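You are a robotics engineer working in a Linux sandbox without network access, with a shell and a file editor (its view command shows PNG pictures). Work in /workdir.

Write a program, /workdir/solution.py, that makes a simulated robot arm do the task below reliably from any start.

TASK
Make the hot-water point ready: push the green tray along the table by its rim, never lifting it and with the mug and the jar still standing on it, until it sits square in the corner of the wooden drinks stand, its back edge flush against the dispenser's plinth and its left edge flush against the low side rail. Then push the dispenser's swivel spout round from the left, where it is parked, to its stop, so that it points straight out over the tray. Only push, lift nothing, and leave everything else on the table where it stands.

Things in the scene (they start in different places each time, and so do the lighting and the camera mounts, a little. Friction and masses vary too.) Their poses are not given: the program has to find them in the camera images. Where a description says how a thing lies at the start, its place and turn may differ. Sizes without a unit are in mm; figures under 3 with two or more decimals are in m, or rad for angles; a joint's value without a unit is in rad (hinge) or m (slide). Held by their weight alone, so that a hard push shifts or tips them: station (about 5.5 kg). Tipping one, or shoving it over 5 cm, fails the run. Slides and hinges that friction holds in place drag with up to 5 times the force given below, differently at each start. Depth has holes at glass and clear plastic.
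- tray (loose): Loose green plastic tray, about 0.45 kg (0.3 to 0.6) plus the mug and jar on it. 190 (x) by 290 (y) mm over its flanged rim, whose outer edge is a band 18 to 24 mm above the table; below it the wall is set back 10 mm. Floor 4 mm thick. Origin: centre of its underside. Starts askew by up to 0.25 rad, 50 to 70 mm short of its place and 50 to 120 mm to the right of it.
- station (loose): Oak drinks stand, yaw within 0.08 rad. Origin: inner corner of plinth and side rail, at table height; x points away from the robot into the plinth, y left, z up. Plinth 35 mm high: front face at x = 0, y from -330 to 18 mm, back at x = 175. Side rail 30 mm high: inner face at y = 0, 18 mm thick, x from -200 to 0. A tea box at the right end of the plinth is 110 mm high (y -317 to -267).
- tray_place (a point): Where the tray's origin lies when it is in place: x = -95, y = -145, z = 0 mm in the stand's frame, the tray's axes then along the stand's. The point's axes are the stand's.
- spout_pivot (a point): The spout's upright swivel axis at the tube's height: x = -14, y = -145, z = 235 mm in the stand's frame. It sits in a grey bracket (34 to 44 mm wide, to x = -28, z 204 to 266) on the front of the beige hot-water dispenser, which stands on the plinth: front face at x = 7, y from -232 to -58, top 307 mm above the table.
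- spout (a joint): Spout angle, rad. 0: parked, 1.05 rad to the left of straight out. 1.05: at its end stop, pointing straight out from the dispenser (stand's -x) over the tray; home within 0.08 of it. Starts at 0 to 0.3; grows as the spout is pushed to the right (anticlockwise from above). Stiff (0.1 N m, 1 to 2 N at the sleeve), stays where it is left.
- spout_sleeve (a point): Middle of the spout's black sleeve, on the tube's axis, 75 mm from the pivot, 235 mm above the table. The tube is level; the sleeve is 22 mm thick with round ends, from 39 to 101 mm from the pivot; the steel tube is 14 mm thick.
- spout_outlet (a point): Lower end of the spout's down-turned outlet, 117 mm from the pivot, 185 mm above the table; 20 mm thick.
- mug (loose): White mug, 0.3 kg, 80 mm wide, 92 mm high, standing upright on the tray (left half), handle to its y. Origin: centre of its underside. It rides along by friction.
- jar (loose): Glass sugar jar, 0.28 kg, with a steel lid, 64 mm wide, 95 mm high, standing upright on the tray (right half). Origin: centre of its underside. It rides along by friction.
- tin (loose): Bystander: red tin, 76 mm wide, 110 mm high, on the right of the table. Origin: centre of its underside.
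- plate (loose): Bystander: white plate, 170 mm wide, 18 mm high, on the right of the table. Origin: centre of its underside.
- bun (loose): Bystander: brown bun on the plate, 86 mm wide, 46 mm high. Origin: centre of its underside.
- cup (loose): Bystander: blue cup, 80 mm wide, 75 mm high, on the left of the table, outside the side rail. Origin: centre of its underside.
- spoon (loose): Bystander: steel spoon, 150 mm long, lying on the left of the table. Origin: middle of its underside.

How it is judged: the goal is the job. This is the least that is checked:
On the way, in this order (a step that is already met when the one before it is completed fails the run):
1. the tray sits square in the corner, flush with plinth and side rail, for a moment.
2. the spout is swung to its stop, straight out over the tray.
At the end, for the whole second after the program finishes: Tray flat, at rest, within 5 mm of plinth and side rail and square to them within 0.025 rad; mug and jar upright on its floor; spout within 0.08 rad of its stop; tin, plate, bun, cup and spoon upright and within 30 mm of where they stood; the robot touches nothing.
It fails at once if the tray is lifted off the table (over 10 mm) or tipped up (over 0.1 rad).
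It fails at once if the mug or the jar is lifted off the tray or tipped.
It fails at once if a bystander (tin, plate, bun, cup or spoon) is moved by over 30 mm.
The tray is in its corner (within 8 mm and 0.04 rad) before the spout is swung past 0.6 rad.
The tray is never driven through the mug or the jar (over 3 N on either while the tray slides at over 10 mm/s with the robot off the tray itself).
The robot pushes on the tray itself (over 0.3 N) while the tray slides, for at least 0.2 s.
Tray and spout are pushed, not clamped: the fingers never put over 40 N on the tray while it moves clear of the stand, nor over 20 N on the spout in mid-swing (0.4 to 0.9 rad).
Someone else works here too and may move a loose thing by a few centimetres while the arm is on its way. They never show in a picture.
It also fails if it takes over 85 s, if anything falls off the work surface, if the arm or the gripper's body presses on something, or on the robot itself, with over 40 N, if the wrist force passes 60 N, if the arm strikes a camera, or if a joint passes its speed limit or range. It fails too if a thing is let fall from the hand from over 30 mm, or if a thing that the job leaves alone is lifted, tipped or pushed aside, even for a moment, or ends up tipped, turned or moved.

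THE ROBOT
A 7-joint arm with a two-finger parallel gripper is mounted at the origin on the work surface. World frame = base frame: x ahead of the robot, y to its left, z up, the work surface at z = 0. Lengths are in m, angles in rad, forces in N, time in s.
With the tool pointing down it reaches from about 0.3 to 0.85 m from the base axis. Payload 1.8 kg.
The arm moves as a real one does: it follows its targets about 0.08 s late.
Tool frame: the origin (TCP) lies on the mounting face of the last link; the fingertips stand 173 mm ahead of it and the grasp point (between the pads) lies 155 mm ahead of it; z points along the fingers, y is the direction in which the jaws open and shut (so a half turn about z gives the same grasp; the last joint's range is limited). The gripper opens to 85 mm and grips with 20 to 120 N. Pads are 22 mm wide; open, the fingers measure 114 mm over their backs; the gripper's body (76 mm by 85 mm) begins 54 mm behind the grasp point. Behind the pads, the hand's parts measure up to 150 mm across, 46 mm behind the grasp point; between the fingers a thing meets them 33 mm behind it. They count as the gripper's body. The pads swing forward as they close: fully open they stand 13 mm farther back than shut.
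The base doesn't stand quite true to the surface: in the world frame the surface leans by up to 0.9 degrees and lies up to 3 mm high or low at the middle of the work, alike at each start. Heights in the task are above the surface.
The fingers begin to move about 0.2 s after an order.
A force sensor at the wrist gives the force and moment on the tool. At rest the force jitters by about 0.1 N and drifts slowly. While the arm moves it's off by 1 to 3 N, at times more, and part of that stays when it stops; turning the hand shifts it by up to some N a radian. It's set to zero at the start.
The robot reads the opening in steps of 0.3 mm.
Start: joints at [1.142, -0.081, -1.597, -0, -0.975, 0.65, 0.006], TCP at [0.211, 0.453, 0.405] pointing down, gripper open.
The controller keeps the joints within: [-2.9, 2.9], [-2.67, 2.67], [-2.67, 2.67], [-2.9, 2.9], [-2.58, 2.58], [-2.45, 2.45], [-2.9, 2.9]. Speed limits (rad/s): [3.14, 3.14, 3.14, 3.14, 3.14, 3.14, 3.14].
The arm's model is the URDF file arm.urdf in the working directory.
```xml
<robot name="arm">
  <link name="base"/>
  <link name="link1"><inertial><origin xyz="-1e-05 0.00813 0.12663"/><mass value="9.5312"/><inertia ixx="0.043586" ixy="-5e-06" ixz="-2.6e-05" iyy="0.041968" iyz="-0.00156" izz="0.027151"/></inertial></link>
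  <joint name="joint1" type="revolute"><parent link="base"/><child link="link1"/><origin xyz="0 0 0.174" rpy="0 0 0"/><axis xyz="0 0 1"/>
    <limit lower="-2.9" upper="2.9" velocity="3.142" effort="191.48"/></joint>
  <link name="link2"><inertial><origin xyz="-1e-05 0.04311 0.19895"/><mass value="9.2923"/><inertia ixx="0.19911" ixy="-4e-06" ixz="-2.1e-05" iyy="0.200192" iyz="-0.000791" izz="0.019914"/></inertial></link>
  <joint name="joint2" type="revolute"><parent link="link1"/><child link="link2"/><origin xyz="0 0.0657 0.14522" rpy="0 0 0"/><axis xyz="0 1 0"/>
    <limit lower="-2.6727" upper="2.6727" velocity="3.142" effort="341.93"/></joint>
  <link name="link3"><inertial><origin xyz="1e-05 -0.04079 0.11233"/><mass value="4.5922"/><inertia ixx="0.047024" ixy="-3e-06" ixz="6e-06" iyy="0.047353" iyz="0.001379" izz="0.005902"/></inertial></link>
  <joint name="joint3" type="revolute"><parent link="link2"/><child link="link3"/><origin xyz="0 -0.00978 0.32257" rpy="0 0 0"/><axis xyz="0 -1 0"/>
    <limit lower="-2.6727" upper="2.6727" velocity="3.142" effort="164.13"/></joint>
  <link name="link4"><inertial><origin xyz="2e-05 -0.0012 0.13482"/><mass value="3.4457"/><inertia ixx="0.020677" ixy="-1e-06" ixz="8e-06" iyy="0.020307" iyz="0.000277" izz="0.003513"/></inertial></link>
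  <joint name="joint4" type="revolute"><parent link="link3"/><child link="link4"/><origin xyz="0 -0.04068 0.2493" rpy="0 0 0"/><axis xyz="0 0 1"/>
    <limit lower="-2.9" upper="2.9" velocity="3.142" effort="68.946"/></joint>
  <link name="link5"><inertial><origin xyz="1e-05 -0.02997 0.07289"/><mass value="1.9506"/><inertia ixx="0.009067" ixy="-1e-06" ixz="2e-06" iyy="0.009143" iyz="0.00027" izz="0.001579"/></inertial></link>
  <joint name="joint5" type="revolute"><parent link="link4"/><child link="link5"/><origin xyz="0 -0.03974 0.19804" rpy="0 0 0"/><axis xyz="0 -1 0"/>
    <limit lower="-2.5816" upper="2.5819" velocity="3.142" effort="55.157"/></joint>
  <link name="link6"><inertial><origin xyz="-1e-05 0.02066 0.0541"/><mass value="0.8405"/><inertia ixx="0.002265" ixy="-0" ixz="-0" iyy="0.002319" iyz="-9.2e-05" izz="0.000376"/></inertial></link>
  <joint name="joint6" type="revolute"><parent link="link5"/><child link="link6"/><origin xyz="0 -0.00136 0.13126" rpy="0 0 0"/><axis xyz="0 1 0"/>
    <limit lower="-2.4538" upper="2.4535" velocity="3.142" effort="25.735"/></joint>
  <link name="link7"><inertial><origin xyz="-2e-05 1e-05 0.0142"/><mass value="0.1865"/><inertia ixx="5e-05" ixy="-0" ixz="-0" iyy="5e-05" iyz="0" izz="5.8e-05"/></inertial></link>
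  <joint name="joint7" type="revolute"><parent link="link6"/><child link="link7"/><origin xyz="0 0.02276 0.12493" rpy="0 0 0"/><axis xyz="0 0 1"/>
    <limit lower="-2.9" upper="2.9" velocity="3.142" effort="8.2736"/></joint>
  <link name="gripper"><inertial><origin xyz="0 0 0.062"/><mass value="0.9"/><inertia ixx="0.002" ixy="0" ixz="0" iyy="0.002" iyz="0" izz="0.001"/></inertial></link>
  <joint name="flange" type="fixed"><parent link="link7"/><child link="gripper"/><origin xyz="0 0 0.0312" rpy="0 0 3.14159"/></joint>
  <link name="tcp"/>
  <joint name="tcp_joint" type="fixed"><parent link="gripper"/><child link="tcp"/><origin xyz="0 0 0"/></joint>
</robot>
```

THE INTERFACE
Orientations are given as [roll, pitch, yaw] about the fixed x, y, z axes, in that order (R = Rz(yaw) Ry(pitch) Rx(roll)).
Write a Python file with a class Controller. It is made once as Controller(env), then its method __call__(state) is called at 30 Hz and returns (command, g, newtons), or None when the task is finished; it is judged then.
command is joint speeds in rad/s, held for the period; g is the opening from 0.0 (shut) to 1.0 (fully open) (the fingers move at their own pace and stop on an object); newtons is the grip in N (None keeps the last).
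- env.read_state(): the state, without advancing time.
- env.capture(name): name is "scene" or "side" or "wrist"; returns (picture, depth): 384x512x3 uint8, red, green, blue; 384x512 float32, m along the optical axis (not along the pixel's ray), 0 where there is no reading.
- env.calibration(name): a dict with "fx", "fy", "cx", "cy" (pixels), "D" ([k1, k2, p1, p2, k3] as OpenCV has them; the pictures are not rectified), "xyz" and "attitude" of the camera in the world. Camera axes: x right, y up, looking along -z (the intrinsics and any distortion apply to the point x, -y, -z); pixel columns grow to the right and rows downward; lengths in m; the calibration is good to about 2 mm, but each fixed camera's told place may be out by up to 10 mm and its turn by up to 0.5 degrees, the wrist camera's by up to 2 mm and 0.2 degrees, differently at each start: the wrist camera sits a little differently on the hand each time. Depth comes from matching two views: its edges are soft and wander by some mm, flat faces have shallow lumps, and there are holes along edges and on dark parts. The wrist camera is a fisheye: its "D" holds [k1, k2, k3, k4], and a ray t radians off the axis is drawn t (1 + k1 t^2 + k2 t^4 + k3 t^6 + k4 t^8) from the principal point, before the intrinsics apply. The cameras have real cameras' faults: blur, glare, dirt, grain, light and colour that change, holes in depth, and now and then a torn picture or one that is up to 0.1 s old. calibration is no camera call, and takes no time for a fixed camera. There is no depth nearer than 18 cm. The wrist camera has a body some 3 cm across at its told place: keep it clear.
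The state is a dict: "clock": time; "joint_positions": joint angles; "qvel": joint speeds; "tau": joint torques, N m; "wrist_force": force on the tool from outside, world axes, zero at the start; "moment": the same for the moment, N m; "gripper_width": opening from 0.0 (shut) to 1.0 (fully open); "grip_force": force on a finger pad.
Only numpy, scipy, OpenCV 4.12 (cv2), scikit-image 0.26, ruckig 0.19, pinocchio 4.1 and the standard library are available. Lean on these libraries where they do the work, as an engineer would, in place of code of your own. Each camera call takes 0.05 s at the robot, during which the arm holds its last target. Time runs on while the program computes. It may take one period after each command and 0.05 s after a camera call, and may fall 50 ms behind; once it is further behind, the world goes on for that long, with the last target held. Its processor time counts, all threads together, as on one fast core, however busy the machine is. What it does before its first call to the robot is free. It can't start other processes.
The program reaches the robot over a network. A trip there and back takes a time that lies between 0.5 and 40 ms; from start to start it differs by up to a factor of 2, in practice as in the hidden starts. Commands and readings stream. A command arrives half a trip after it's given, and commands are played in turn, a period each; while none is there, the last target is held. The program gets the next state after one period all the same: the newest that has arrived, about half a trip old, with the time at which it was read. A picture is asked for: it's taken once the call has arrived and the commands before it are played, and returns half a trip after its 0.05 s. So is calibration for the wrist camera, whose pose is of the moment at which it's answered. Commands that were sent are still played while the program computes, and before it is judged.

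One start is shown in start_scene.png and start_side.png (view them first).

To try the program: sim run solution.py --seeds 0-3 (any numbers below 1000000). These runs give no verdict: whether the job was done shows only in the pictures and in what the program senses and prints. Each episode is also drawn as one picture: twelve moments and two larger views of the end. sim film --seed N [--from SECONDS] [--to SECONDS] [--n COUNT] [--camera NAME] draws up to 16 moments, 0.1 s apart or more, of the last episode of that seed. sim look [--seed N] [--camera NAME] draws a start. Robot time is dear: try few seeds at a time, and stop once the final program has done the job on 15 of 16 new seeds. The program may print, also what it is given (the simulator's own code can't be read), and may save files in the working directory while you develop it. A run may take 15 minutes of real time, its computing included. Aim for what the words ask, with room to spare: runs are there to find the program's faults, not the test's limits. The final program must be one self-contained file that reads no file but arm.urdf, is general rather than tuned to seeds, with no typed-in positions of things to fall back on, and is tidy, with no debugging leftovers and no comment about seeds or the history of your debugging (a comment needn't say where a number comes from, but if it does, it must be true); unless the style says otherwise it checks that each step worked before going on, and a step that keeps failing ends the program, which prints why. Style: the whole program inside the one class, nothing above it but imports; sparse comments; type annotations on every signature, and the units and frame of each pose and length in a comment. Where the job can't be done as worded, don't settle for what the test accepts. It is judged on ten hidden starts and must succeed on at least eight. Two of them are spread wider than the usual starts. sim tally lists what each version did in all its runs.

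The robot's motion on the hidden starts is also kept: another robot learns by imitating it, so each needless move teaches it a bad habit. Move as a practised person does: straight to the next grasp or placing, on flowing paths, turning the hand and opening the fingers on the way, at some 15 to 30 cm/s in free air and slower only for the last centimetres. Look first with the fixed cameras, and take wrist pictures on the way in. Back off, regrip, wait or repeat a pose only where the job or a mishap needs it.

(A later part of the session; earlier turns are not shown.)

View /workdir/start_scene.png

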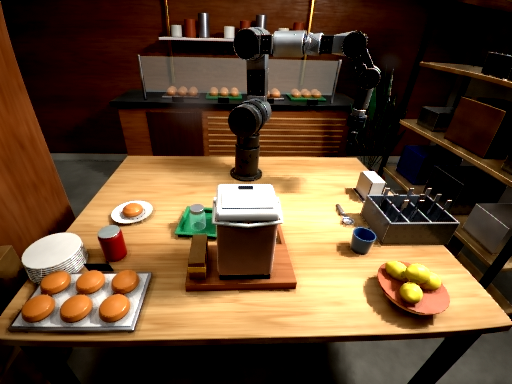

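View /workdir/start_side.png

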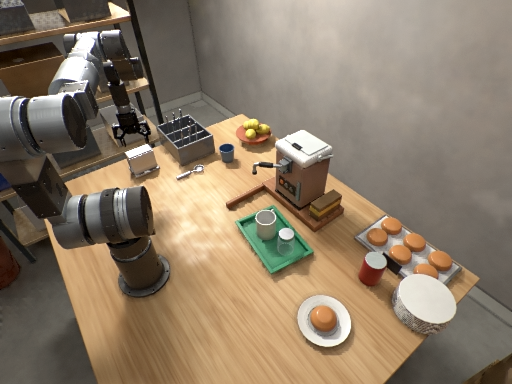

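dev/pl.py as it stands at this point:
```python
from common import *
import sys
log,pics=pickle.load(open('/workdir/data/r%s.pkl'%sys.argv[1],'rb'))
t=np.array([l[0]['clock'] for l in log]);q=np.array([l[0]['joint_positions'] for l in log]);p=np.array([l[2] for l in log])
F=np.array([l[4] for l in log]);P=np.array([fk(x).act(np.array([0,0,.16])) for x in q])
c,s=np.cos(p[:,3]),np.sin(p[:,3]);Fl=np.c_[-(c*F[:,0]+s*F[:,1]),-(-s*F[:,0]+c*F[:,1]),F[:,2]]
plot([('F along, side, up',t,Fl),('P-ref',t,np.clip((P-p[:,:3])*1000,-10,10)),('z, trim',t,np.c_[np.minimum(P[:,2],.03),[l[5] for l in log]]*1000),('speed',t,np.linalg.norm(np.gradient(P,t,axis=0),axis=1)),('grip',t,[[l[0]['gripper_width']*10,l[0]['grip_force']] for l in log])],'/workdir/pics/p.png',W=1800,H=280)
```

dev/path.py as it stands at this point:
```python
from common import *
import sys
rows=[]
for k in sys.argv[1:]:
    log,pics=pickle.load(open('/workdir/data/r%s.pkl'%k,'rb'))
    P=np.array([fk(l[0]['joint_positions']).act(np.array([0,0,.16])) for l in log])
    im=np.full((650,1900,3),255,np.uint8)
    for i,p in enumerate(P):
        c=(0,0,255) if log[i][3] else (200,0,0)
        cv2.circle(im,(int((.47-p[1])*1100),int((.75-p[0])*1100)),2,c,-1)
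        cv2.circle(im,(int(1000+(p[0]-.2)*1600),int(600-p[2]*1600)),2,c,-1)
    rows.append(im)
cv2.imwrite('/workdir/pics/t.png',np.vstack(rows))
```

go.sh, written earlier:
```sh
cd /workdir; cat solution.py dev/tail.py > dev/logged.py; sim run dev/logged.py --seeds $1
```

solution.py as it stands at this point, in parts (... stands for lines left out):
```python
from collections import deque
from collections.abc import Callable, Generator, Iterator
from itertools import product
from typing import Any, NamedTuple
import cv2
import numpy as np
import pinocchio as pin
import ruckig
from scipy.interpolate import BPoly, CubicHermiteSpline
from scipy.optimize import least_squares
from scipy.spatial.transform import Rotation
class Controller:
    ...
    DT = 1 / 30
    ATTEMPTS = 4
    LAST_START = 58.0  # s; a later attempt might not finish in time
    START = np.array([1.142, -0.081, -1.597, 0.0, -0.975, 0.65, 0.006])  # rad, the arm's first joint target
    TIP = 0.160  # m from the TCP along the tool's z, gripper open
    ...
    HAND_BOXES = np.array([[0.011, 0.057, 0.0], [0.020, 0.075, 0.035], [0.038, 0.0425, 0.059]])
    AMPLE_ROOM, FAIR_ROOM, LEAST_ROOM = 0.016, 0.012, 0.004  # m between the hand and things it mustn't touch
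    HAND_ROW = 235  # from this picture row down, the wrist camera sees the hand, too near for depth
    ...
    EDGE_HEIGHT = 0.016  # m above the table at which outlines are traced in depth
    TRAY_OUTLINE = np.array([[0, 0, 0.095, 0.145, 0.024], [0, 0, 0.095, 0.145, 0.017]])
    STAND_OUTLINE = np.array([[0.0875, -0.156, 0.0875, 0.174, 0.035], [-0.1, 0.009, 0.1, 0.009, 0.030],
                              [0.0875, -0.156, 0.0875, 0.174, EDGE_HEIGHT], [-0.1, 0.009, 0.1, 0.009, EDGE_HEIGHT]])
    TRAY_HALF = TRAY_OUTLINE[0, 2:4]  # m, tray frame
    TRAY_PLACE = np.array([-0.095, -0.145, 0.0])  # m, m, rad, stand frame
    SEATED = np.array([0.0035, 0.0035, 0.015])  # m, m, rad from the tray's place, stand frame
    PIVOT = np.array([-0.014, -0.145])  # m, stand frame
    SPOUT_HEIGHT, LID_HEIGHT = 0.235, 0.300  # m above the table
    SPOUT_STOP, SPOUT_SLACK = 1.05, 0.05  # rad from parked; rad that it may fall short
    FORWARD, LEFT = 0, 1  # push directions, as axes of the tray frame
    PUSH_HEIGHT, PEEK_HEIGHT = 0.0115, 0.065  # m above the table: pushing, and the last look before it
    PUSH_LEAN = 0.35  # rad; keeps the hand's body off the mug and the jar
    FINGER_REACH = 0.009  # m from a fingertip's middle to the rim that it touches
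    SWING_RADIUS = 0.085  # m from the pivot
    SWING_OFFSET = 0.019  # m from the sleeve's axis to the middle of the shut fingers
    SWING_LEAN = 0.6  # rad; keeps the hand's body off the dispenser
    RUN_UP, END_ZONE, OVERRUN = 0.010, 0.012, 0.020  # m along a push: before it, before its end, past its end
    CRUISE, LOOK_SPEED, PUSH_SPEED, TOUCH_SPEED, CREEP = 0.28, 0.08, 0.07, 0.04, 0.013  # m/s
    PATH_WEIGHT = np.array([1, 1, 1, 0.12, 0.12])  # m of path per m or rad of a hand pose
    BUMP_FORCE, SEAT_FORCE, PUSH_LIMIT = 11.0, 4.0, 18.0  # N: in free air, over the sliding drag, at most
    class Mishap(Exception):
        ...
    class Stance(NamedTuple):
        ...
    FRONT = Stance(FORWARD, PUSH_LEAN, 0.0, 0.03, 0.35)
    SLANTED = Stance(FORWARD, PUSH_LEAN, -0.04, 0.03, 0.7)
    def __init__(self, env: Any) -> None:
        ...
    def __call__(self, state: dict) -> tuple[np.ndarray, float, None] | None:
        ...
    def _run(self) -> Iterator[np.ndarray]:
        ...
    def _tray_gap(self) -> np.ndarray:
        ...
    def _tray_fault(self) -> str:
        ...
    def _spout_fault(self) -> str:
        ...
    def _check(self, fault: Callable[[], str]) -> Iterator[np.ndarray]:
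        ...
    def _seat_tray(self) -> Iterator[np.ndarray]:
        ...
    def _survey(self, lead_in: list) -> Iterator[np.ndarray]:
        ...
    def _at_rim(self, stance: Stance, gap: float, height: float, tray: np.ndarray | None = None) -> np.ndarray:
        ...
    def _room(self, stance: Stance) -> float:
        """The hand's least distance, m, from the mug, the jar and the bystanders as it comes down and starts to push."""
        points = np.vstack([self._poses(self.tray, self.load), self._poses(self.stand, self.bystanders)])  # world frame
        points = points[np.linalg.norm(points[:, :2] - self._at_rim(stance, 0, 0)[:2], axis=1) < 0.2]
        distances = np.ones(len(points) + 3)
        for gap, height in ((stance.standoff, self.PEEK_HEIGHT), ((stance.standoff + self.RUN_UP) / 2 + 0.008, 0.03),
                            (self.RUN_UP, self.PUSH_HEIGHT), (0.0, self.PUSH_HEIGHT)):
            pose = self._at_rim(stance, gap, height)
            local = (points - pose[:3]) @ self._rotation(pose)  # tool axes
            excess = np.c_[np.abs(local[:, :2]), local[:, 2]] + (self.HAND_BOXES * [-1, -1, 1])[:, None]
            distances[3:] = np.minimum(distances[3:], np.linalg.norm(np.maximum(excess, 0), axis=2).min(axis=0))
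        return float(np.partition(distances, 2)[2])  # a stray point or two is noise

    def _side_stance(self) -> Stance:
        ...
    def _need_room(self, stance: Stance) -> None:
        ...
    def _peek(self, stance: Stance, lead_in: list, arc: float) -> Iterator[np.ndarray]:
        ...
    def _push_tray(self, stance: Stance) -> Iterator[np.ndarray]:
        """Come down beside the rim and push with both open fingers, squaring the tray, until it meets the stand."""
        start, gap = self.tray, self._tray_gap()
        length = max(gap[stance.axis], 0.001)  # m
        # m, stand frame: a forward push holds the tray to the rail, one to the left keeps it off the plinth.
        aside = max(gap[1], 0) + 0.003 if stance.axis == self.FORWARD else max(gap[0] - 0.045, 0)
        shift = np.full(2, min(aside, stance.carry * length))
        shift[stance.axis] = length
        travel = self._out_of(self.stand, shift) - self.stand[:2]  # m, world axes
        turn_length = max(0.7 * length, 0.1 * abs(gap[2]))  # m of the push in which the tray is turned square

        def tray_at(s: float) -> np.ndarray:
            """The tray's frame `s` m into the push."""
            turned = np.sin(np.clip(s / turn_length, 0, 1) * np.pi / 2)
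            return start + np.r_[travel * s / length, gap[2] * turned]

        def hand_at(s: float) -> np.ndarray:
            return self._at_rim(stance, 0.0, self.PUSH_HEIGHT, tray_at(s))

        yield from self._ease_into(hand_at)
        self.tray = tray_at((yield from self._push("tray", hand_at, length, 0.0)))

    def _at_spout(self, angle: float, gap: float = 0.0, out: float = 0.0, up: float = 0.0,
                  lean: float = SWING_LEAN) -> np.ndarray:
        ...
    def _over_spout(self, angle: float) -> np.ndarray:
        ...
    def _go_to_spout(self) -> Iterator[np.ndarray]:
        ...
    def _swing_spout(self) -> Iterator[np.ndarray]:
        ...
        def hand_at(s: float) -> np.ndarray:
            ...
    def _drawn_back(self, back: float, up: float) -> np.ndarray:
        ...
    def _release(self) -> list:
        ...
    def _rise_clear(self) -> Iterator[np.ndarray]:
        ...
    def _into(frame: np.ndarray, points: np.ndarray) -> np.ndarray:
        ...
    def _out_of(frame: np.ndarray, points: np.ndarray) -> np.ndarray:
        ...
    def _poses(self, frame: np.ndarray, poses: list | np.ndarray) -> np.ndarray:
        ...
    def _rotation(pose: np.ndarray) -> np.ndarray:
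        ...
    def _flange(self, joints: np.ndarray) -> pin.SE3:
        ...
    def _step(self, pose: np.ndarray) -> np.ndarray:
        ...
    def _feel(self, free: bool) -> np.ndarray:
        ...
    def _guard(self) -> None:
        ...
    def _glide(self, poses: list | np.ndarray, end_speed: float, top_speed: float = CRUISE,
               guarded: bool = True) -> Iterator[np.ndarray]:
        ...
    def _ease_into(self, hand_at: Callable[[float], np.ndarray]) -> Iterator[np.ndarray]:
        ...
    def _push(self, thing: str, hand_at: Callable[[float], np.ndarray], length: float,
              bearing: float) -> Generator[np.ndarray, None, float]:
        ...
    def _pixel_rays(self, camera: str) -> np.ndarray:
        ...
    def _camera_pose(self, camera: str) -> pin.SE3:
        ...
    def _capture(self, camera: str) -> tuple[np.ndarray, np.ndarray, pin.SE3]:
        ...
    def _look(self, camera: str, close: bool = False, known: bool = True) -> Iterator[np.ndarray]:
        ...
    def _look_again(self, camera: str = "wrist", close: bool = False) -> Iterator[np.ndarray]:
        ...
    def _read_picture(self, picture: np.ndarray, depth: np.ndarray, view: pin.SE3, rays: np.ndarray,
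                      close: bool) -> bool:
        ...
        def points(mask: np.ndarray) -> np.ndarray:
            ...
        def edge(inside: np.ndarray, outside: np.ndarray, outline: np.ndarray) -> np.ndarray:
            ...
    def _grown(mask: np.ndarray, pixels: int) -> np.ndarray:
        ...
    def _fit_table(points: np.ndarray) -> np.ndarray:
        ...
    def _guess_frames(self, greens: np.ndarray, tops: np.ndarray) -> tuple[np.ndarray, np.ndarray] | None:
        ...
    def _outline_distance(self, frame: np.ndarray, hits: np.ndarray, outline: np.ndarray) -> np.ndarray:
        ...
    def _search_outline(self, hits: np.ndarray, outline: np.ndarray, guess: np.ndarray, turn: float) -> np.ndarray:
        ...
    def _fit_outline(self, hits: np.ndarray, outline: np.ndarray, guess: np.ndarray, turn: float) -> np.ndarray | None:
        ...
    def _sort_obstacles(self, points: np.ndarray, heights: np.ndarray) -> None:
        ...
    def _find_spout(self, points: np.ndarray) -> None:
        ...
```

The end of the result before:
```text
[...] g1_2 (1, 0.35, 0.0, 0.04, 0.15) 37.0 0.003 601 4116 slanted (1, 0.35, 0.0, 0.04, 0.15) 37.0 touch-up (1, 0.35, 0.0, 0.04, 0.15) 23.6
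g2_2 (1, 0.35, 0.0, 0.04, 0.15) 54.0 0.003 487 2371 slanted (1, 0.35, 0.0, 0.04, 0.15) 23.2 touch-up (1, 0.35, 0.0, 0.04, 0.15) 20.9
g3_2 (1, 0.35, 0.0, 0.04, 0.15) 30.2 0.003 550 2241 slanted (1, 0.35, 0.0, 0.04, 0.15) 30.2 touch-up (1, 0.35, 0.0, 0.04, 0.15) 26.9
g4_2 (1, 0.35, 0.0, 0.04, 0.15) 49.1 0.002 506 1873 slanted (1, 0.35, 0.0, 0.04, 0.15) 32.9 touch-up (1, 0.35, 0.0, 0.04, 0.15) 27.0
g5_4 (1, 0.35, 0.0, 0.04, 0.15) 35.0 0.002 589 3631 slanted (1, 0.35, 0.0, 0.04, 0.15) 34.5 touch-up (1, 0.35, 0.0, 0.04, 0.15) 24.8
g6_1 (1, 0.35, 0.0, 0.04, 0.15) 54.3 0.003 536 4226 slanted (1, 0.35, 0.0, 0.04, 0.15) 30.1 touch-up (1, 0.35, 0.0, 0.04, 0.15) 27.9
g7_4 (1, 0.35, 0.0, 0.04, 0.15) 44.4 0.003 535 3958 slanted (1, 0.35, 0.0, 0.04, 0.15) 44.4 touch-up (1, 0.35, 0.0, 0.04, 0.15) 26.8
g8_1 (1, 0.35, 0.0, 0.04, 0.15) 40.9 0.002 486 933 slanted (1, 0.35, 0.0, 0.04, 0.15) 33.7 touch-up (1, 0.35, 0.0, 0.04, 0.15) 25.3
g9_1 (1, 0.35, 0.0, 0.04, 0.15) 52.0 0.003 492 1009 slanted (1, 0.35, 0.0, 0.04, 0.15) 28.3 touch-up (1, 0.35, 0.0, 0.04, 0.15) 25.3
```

```bash
cd /workdir; python - <<'E'
s=open('solution.py').read()
a='''        """The hand's least distance, m, from the mug, the jar and the bystanders as it comes down and starts to push."""
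        points = np.vstack([self._poses(self.tray, self.load), self._poses(self.stand, self.bystanders)])  # world frame
'''
assert a in s
s=s.replace(a,'''        """The hand's least distance, m, from the load and the bystanders as it comes down and starts to push."""
        points = np.vstack([self._poses(self.tray, self.load), self._poses(self.stand, self.bystanders)])  # world frame
''')
open('solution.py','w').write(s)
print([i+1 for i,l in enumerate(s.split('\n')) if len(l)>120])
E
cat >> dev/tail.py <<'E'
    def _side_stance(s):
        r=super()._side_stance(); print('   stance',tuple(r),'room %.1f'%(1000*s._room(r))); return r
E
for s in 103 110 113; do timeout 900 sh dev/go.sh $s; done; sim tally | tail -2
```

```text
[]
seed 103: ran (45.53 s)
  peaks (forces smoothed over 0.04 s; joint_speed as a share of its limit): {'wrist_N': 15.01, 'joint_speed': 0.59}
  printed:
    0.0 side True gap[66.5 98.0 -97.0] stand[622.4 48.3 60.0] z10.0 spout 0.000 cpu 0.10
    2.8 wrist True gap[68.9 99.4 -100.1] stand[636.8 35.6 55.8] z3.9 spout 0.000 cpu 0.08
       stance (1, 0.35, 0.0, 0.04, 0.15) room 0.0
    4.2 wrist True gap[68.9 99.0 -98.8] stand[636.8 35.6 55.8] z4.0 spout 0.000 cpu 0.05
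       push tray len 68.9 over 1.6 drag 1.4 F [-8.1 -4.3  5.7]
    8.7 wrist True gap[0.2 55.3 -3.1] stand[636.6 35.9 54.6] z4.6 spout 0.000 cpu 0.08
       stance (1, 0.15, 0.0, 0.01, 0.15) room 17.0
    10.2 wrist True gap[-0.4 55.0 0.7] stand[636.6 35.9 54.6] z3.9 spout 0.000 cpu 0.04
    Attempt 1: the tray was not felt to stop
    18.1 wrist True gap[2.1 50.0 8.2] stand[638.0 29.5 64.4] z4.6 spout 0.000 cpu 0.07
       stance (1, 0.15, 0.0, 0.01, 0.15) room 22.2
    19.5 wrist True gap[4.5 41.6 16.2] stand[638.0 29.5 64.4] z4.0 spout 0.000 cpu 0.05
    Attempt 2: the tray was not felt to stop
    27.2 wrist True gap[2.3 47.0 -1.1] stand[636.7 36.2 54.9] z4.7 spout 0.000 cpu 0.07
       stance (1, 0.25, 0.0, 0.01, 0.15) room 18.0
    28.6 wrist True gap[1.2 46.0 5.0] stand[636.7 36.2 54.9] z3.7 spout 0.000 cpu 0.05
    Attempt 3: the tray was not felt to stop
    36.4 wrist True gap[1.5 45.4 -0.1] stand[636.2 35.5 56.0] z4.7 spout 0.000 cpu 0.07
       stance (1, 0.25, 0.0, 0.01, 0.15) room 19.6
    37.7 wrist True gap[0.7 44.1 5.1] stand[636.2 35.5 56.0] z3.8 spout 0.000 cpu 0.04
    Attempt 4: the tray was not felt to stop
    Stopped: the tray was not felt to stop
    key 39500 t 44.2
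seed 103 drawn, picture: /workdir/pics/film_53_103.png
1 run
seed 110: ran (20.0 s)
  peaks (forces smoothed over 0.04 s; joint_speed as a share of its limit): {'wrist_N': 15.09, 'joint_speed': 0.63}
  printed:
    0.0 side True gap[54.4 113.7 210.4] stand[687.2 246.5 10.5] z11.2 spout 0.000 cpu 0.10
    2.3 wrist True gap[53.9 114.2 205.1] stand[684.9 257.9 -0.3] z5.4 spout 0.000 cpu 0.08
       stance (1, 0.35, 0.0, 0.04, 0.15) room 40.3
    3.8 wrist True gap[52.3 115.2 203.8] stand[684.9 257.9 -0.3] z6.5 spout 0.000 cpu 0.05
       push tray len 115.2 over 3.0 drag 3.1 F [-2.6 -9.3  1. ]
    9.5 wrist True gap[48.7 -2.9 0.6] stand[684.9 257.9 -0.3] z4.7 spout 0.000 cpu 0.05
       push tray len 48.7 over 4.0 drag 4.1 F [-10.   -2.    8.3]
    14.4 wrist True gap[-1.5 -1.7 -2.8] stand[682.5 260.3 -0.9] z4.3 spout 0.048 cpu 0.08
       push spout len 85.2 over 3.8 drag 5.5 F [-2.7 10.2  2.2]
    18.6 wrist True gap[-0.4 -1.4 -1.0] stand[682.9 259.6 1.1] z5.1 spout 1.049 cpu 0.07
    Done: the tray is in its corner and the spout is at its stop.
    key 40414 t 18.6
seed 110 drawn, picture: /workdir/pics/film_54_110.png
1 run
seed 113: ran (18.97 s)
  peaks (forces smoothed over 0.04 s; joint_speed as a share of its limit): {'wrist_N': 16.6, 'joint_speed': 0.63}
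  printed:
    0.0 side True gap[50.2 84.0 226.7] stand[609.3 95.7 26.3] z1.6 spout 0.000 cpu 0.10
    2.6 wrist True gap[50.8 84.9 228.6] stand[616.1 96.7 16.6] z5.4 spout 0.000 cpu 0.07
       stance (1, 0.35, 0.0, 0.04, 0.15) room 47.2
    4.1 wrist True gap[49.6 84.6 231.0] stand[616.1 96.7 16.6] z5.4 spout 0.000 cpu 0.05
       push tray len 84.6 over 0.8 drag 3.1 F [-3.1 -8.9  1.8]
    8.9 wrist True gap[45.6 -1.1 0.5] stand[616.1 96.7 16.6] z5.0 spout 0.000 cpu 0.04
       push tray len 45.6 over 3.8 drag 5.4 F [-10.9  -4.6   9.6]
    13.8 wrist True gap[-1.5 -1.5 -7.0] stand[614.1 94.2 12.0] z3.8 spout 0.107 cpu 0.09
       push spout len 80.2 over -1.4 drag 2.1 F [-1.9  7.4  3.9]
    17.6 wrist True gap[0.6 -1.2 -3.2] stand[616.8 96.2 14.8] z5.1 spout 1.039 cpu 0.08
    Done: the tray is in its corner and the spout is at its stop.
    key 31127 t 17.6
seed 113 drawn, picture: /workdir/pics/film_55_113.png
1 run
version 11, dev/logged.py: 3 runs, on seeds 103,110,113; peak wrist force 17 N, highest fall 0 mm, largest shift of a thing to be left alone 0 mm
The program as it stands hasn't run.
```

```bash
cd /workdir/dev; python pl.py 39500; cd ..; sim film --seed 103 --from 10 --to 15 --n 12 --camera wrist
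```

View /workdir/pics/p.png

```text
picture: /workdir/pics/part_2_103.png
```

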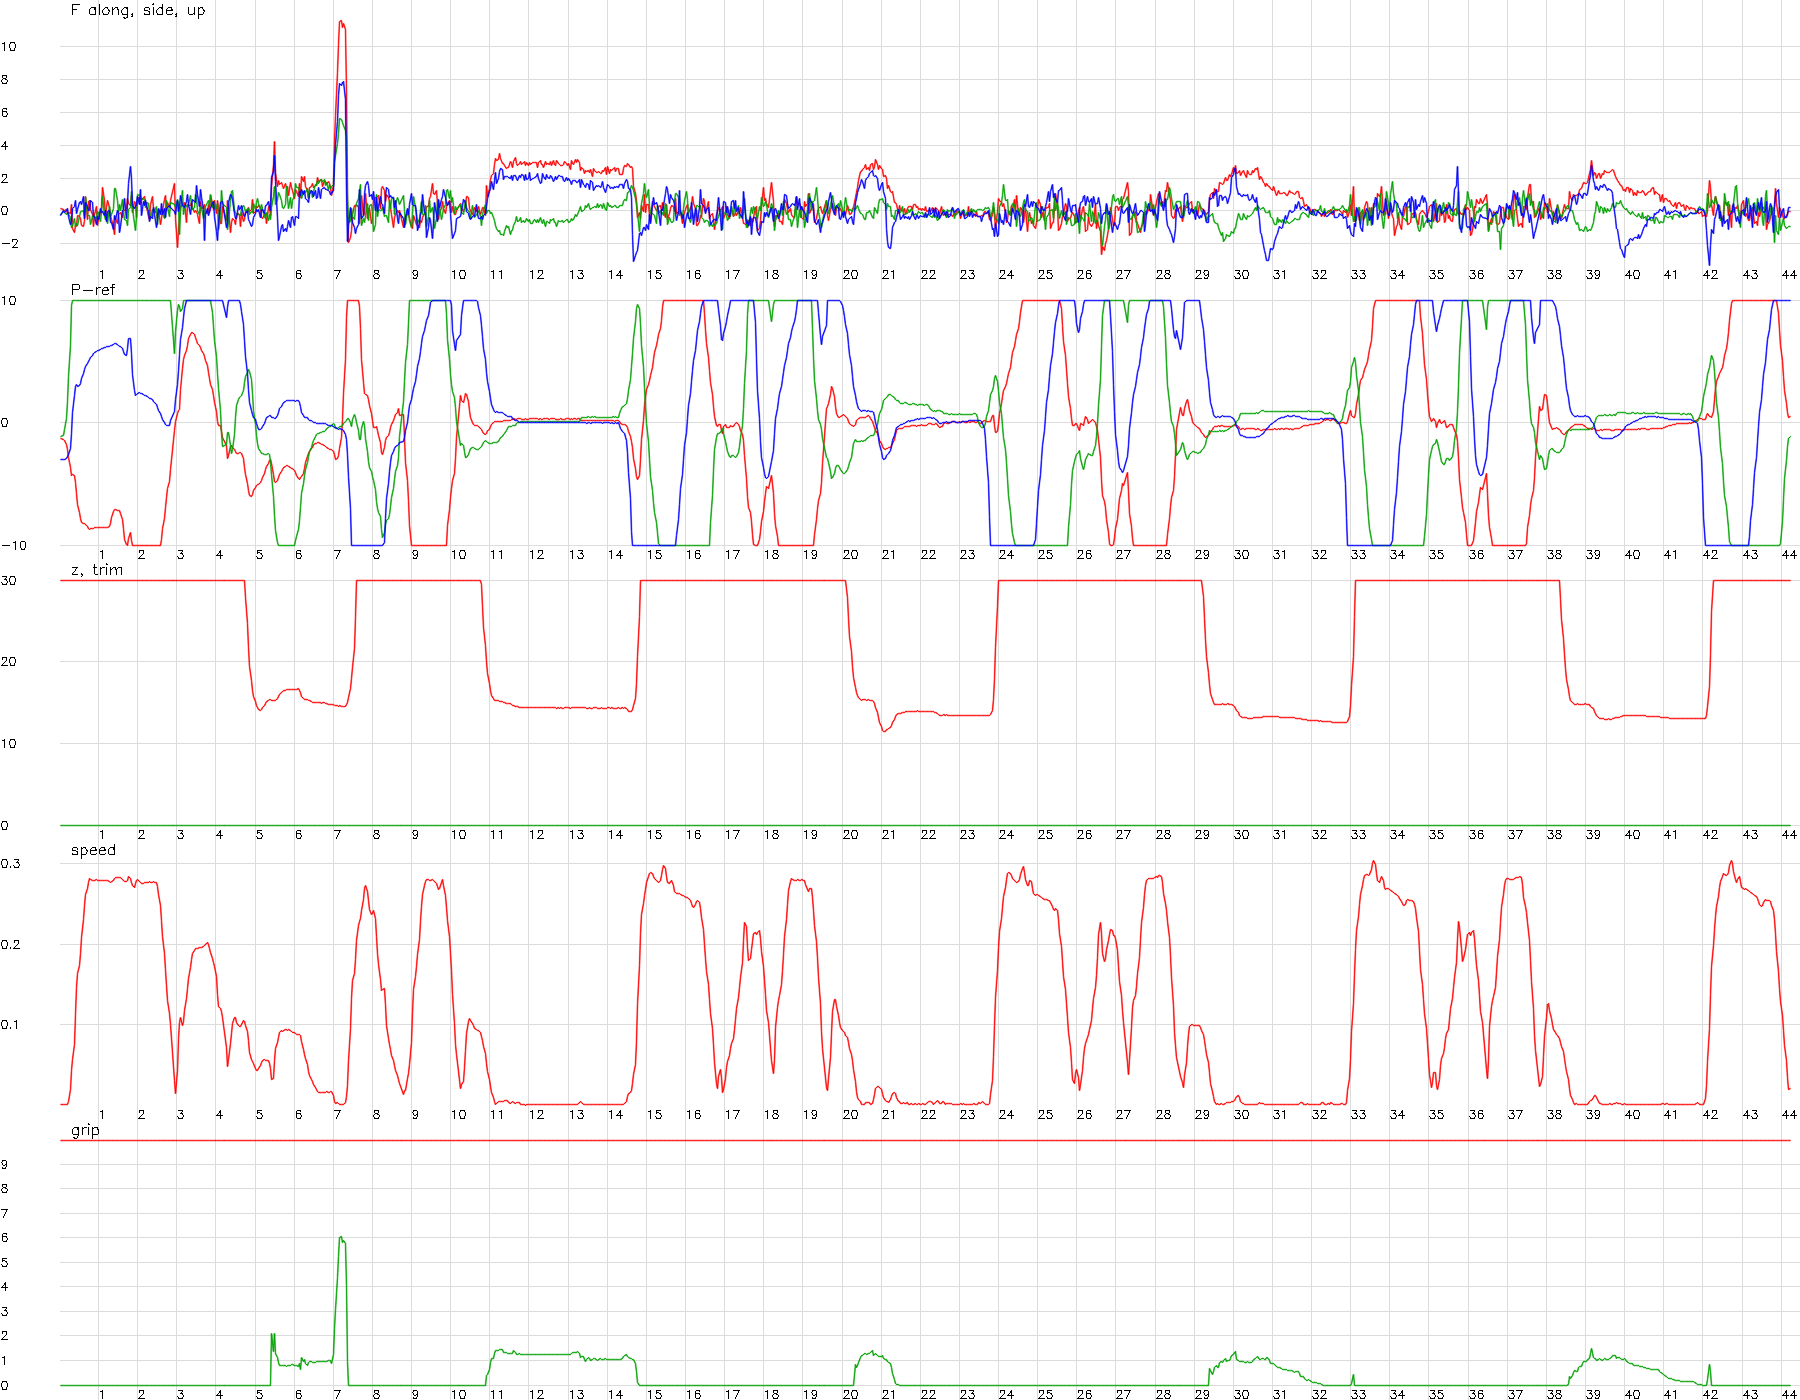

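```bash
cd /workdir; python - <<'E'
s=open('solution.py').read()
a="shift = np.full(2, min(aside, stance.carry * length))"
assert a in s
s=s.replace(a,"shift = np.full(2, min(aside, stance.carry * length), float)")
open('solution.py','w').write(s)
E
grep -n "np.full\|np.array(\[0, 0\|np.zeros\|np.ones" solution.py; timeout 900 sh dev/go.sh 103; cd dev; python pl.py 39500; python path.py 39500; sim tally | tail -2
```

View /workdir/pics/p.png

```text
91:        self.velocity = np.zeros(5)  # of that pose, per s
94:        self.bias_normal, self.bias_sum = 0.01 * np.eye(6), np.zeros(6)
95:        self.forces = deque([np.zeros(3)], maxlen=8)  # N, world axes, less the bias
98:        self.table = np.zeros(3)  # z = table . [x, y, 1]: m, world frame
199:        distances = np.ones(len(points) + 3)
236:        shift = np.full(2, min(aside, stance.carry * length), float)
296:        tips = self._flange(self.state["joint_positions"]).act(np.array([0, 0, self.TIP]))  # m, world frame
300:        self.velocity = np.zeros(5)
347:        for drift in (comfort, np.zeros(7)):
404:        curve = BPoly.from_derivatives([0, ticks * self.DT], [[self.pose, self.velocity, np.zeros(5)],
405:                                                              [goal, velocity, np.zeros(5)]])
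419:        give = np.zeros(5)  # m, world axes, added to the hand pose
421:            axes = np.array([0, 0, self.pose[3] + bearing])
433:                self.velocity = np.zeros(5)
455:        coarse = np.dstack([coarse * [1, -1], -np.ones(pixels.shape[:2])]).astype(np.float32)
566:        basis = np.c_[points[:, :2], np.ones(len(points))]
567:        plane = np.array([0, 0, np.median(points[:, 2])])
seed 103: ran (23.72 s)
  peaks (forces smoothed over 0.04 s; joint_speed as a share of its limit): {'wrist_N': 16.89, 'joint_speed': 0.65}
  printed:
    0.0 side True gap[66.5 98.0 -97.0] stand[622.4 48.3 60.0] z10.0 spout 0.000 cpu 0.11
    2.8 wrist True gap[68.9 99.4 -100.1] stand[636.8 35.6 55.8] z3.9 spout 0.000 cpu 0.06
       stance (1, 0.35, 0.0, 0.04, 0.15) room 0.0
    4.2 wrist True gap[68.9 99.0 -98.8] stand[636.8 35.6 55.8] z4.0 spout 0.000 cpu 0.04
       push tray len 68.9 over 1.6 drag 1.4 F [-8.1 -4.3  5.7]
    8.7 wrist True gap[0.2 55.3 -3.1] stand[636.6 35.9 54.6] z4.6 spout 0.000 cpu 0.06
       stance (1, 0.15, 0.0, 0.01, 0.15) room 17.0
    10.2 wrist True gap[-0.4 55.0 0.7] stand[636.6 35.9 54.6] z3.9 spout 0.000 cpu 0.04
       push tray len 55.0 over 2.4 drag 2.2 F [-2.2 -7.5  1.8]
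    14.7 wrist True gap[1.7 -2.3 -1.3] stand[636.6 35.9 54.6] z4.2 spout 0.000 cpu 0.04
       push tray len 1.7 over 1.8 drag 2.2 F [-8.5 -4.5  8.1]
    18.5 wrist True gap[-1.4 -2.3 -3.4] stand[631.8 38.0 57.0] z2.3 spout 0.229 cpu 0.07
       push spout len 69.8 over 0.6 drag 4.4 F [4.  9.8 4.1]
    22.4 wrist True gap[0.0 -1.4 -2.1] stand[633.0 36.4 63.9] z4.0 spout 1.039 cpu 0.07
    Done: the tray is in its corner and the spout is at its stop.
    key 39500 t 22.4
seed 103 drawn, picture: /workdir/pics/film_56_103.png
1 run
version 12, dev/logged.py: 1 runs, on seeds 103; peak wrist force 17 N, highest fall 0 mm, largest shift of a thing to be left alone 0 mm
The program as it stands hasn't run.
```

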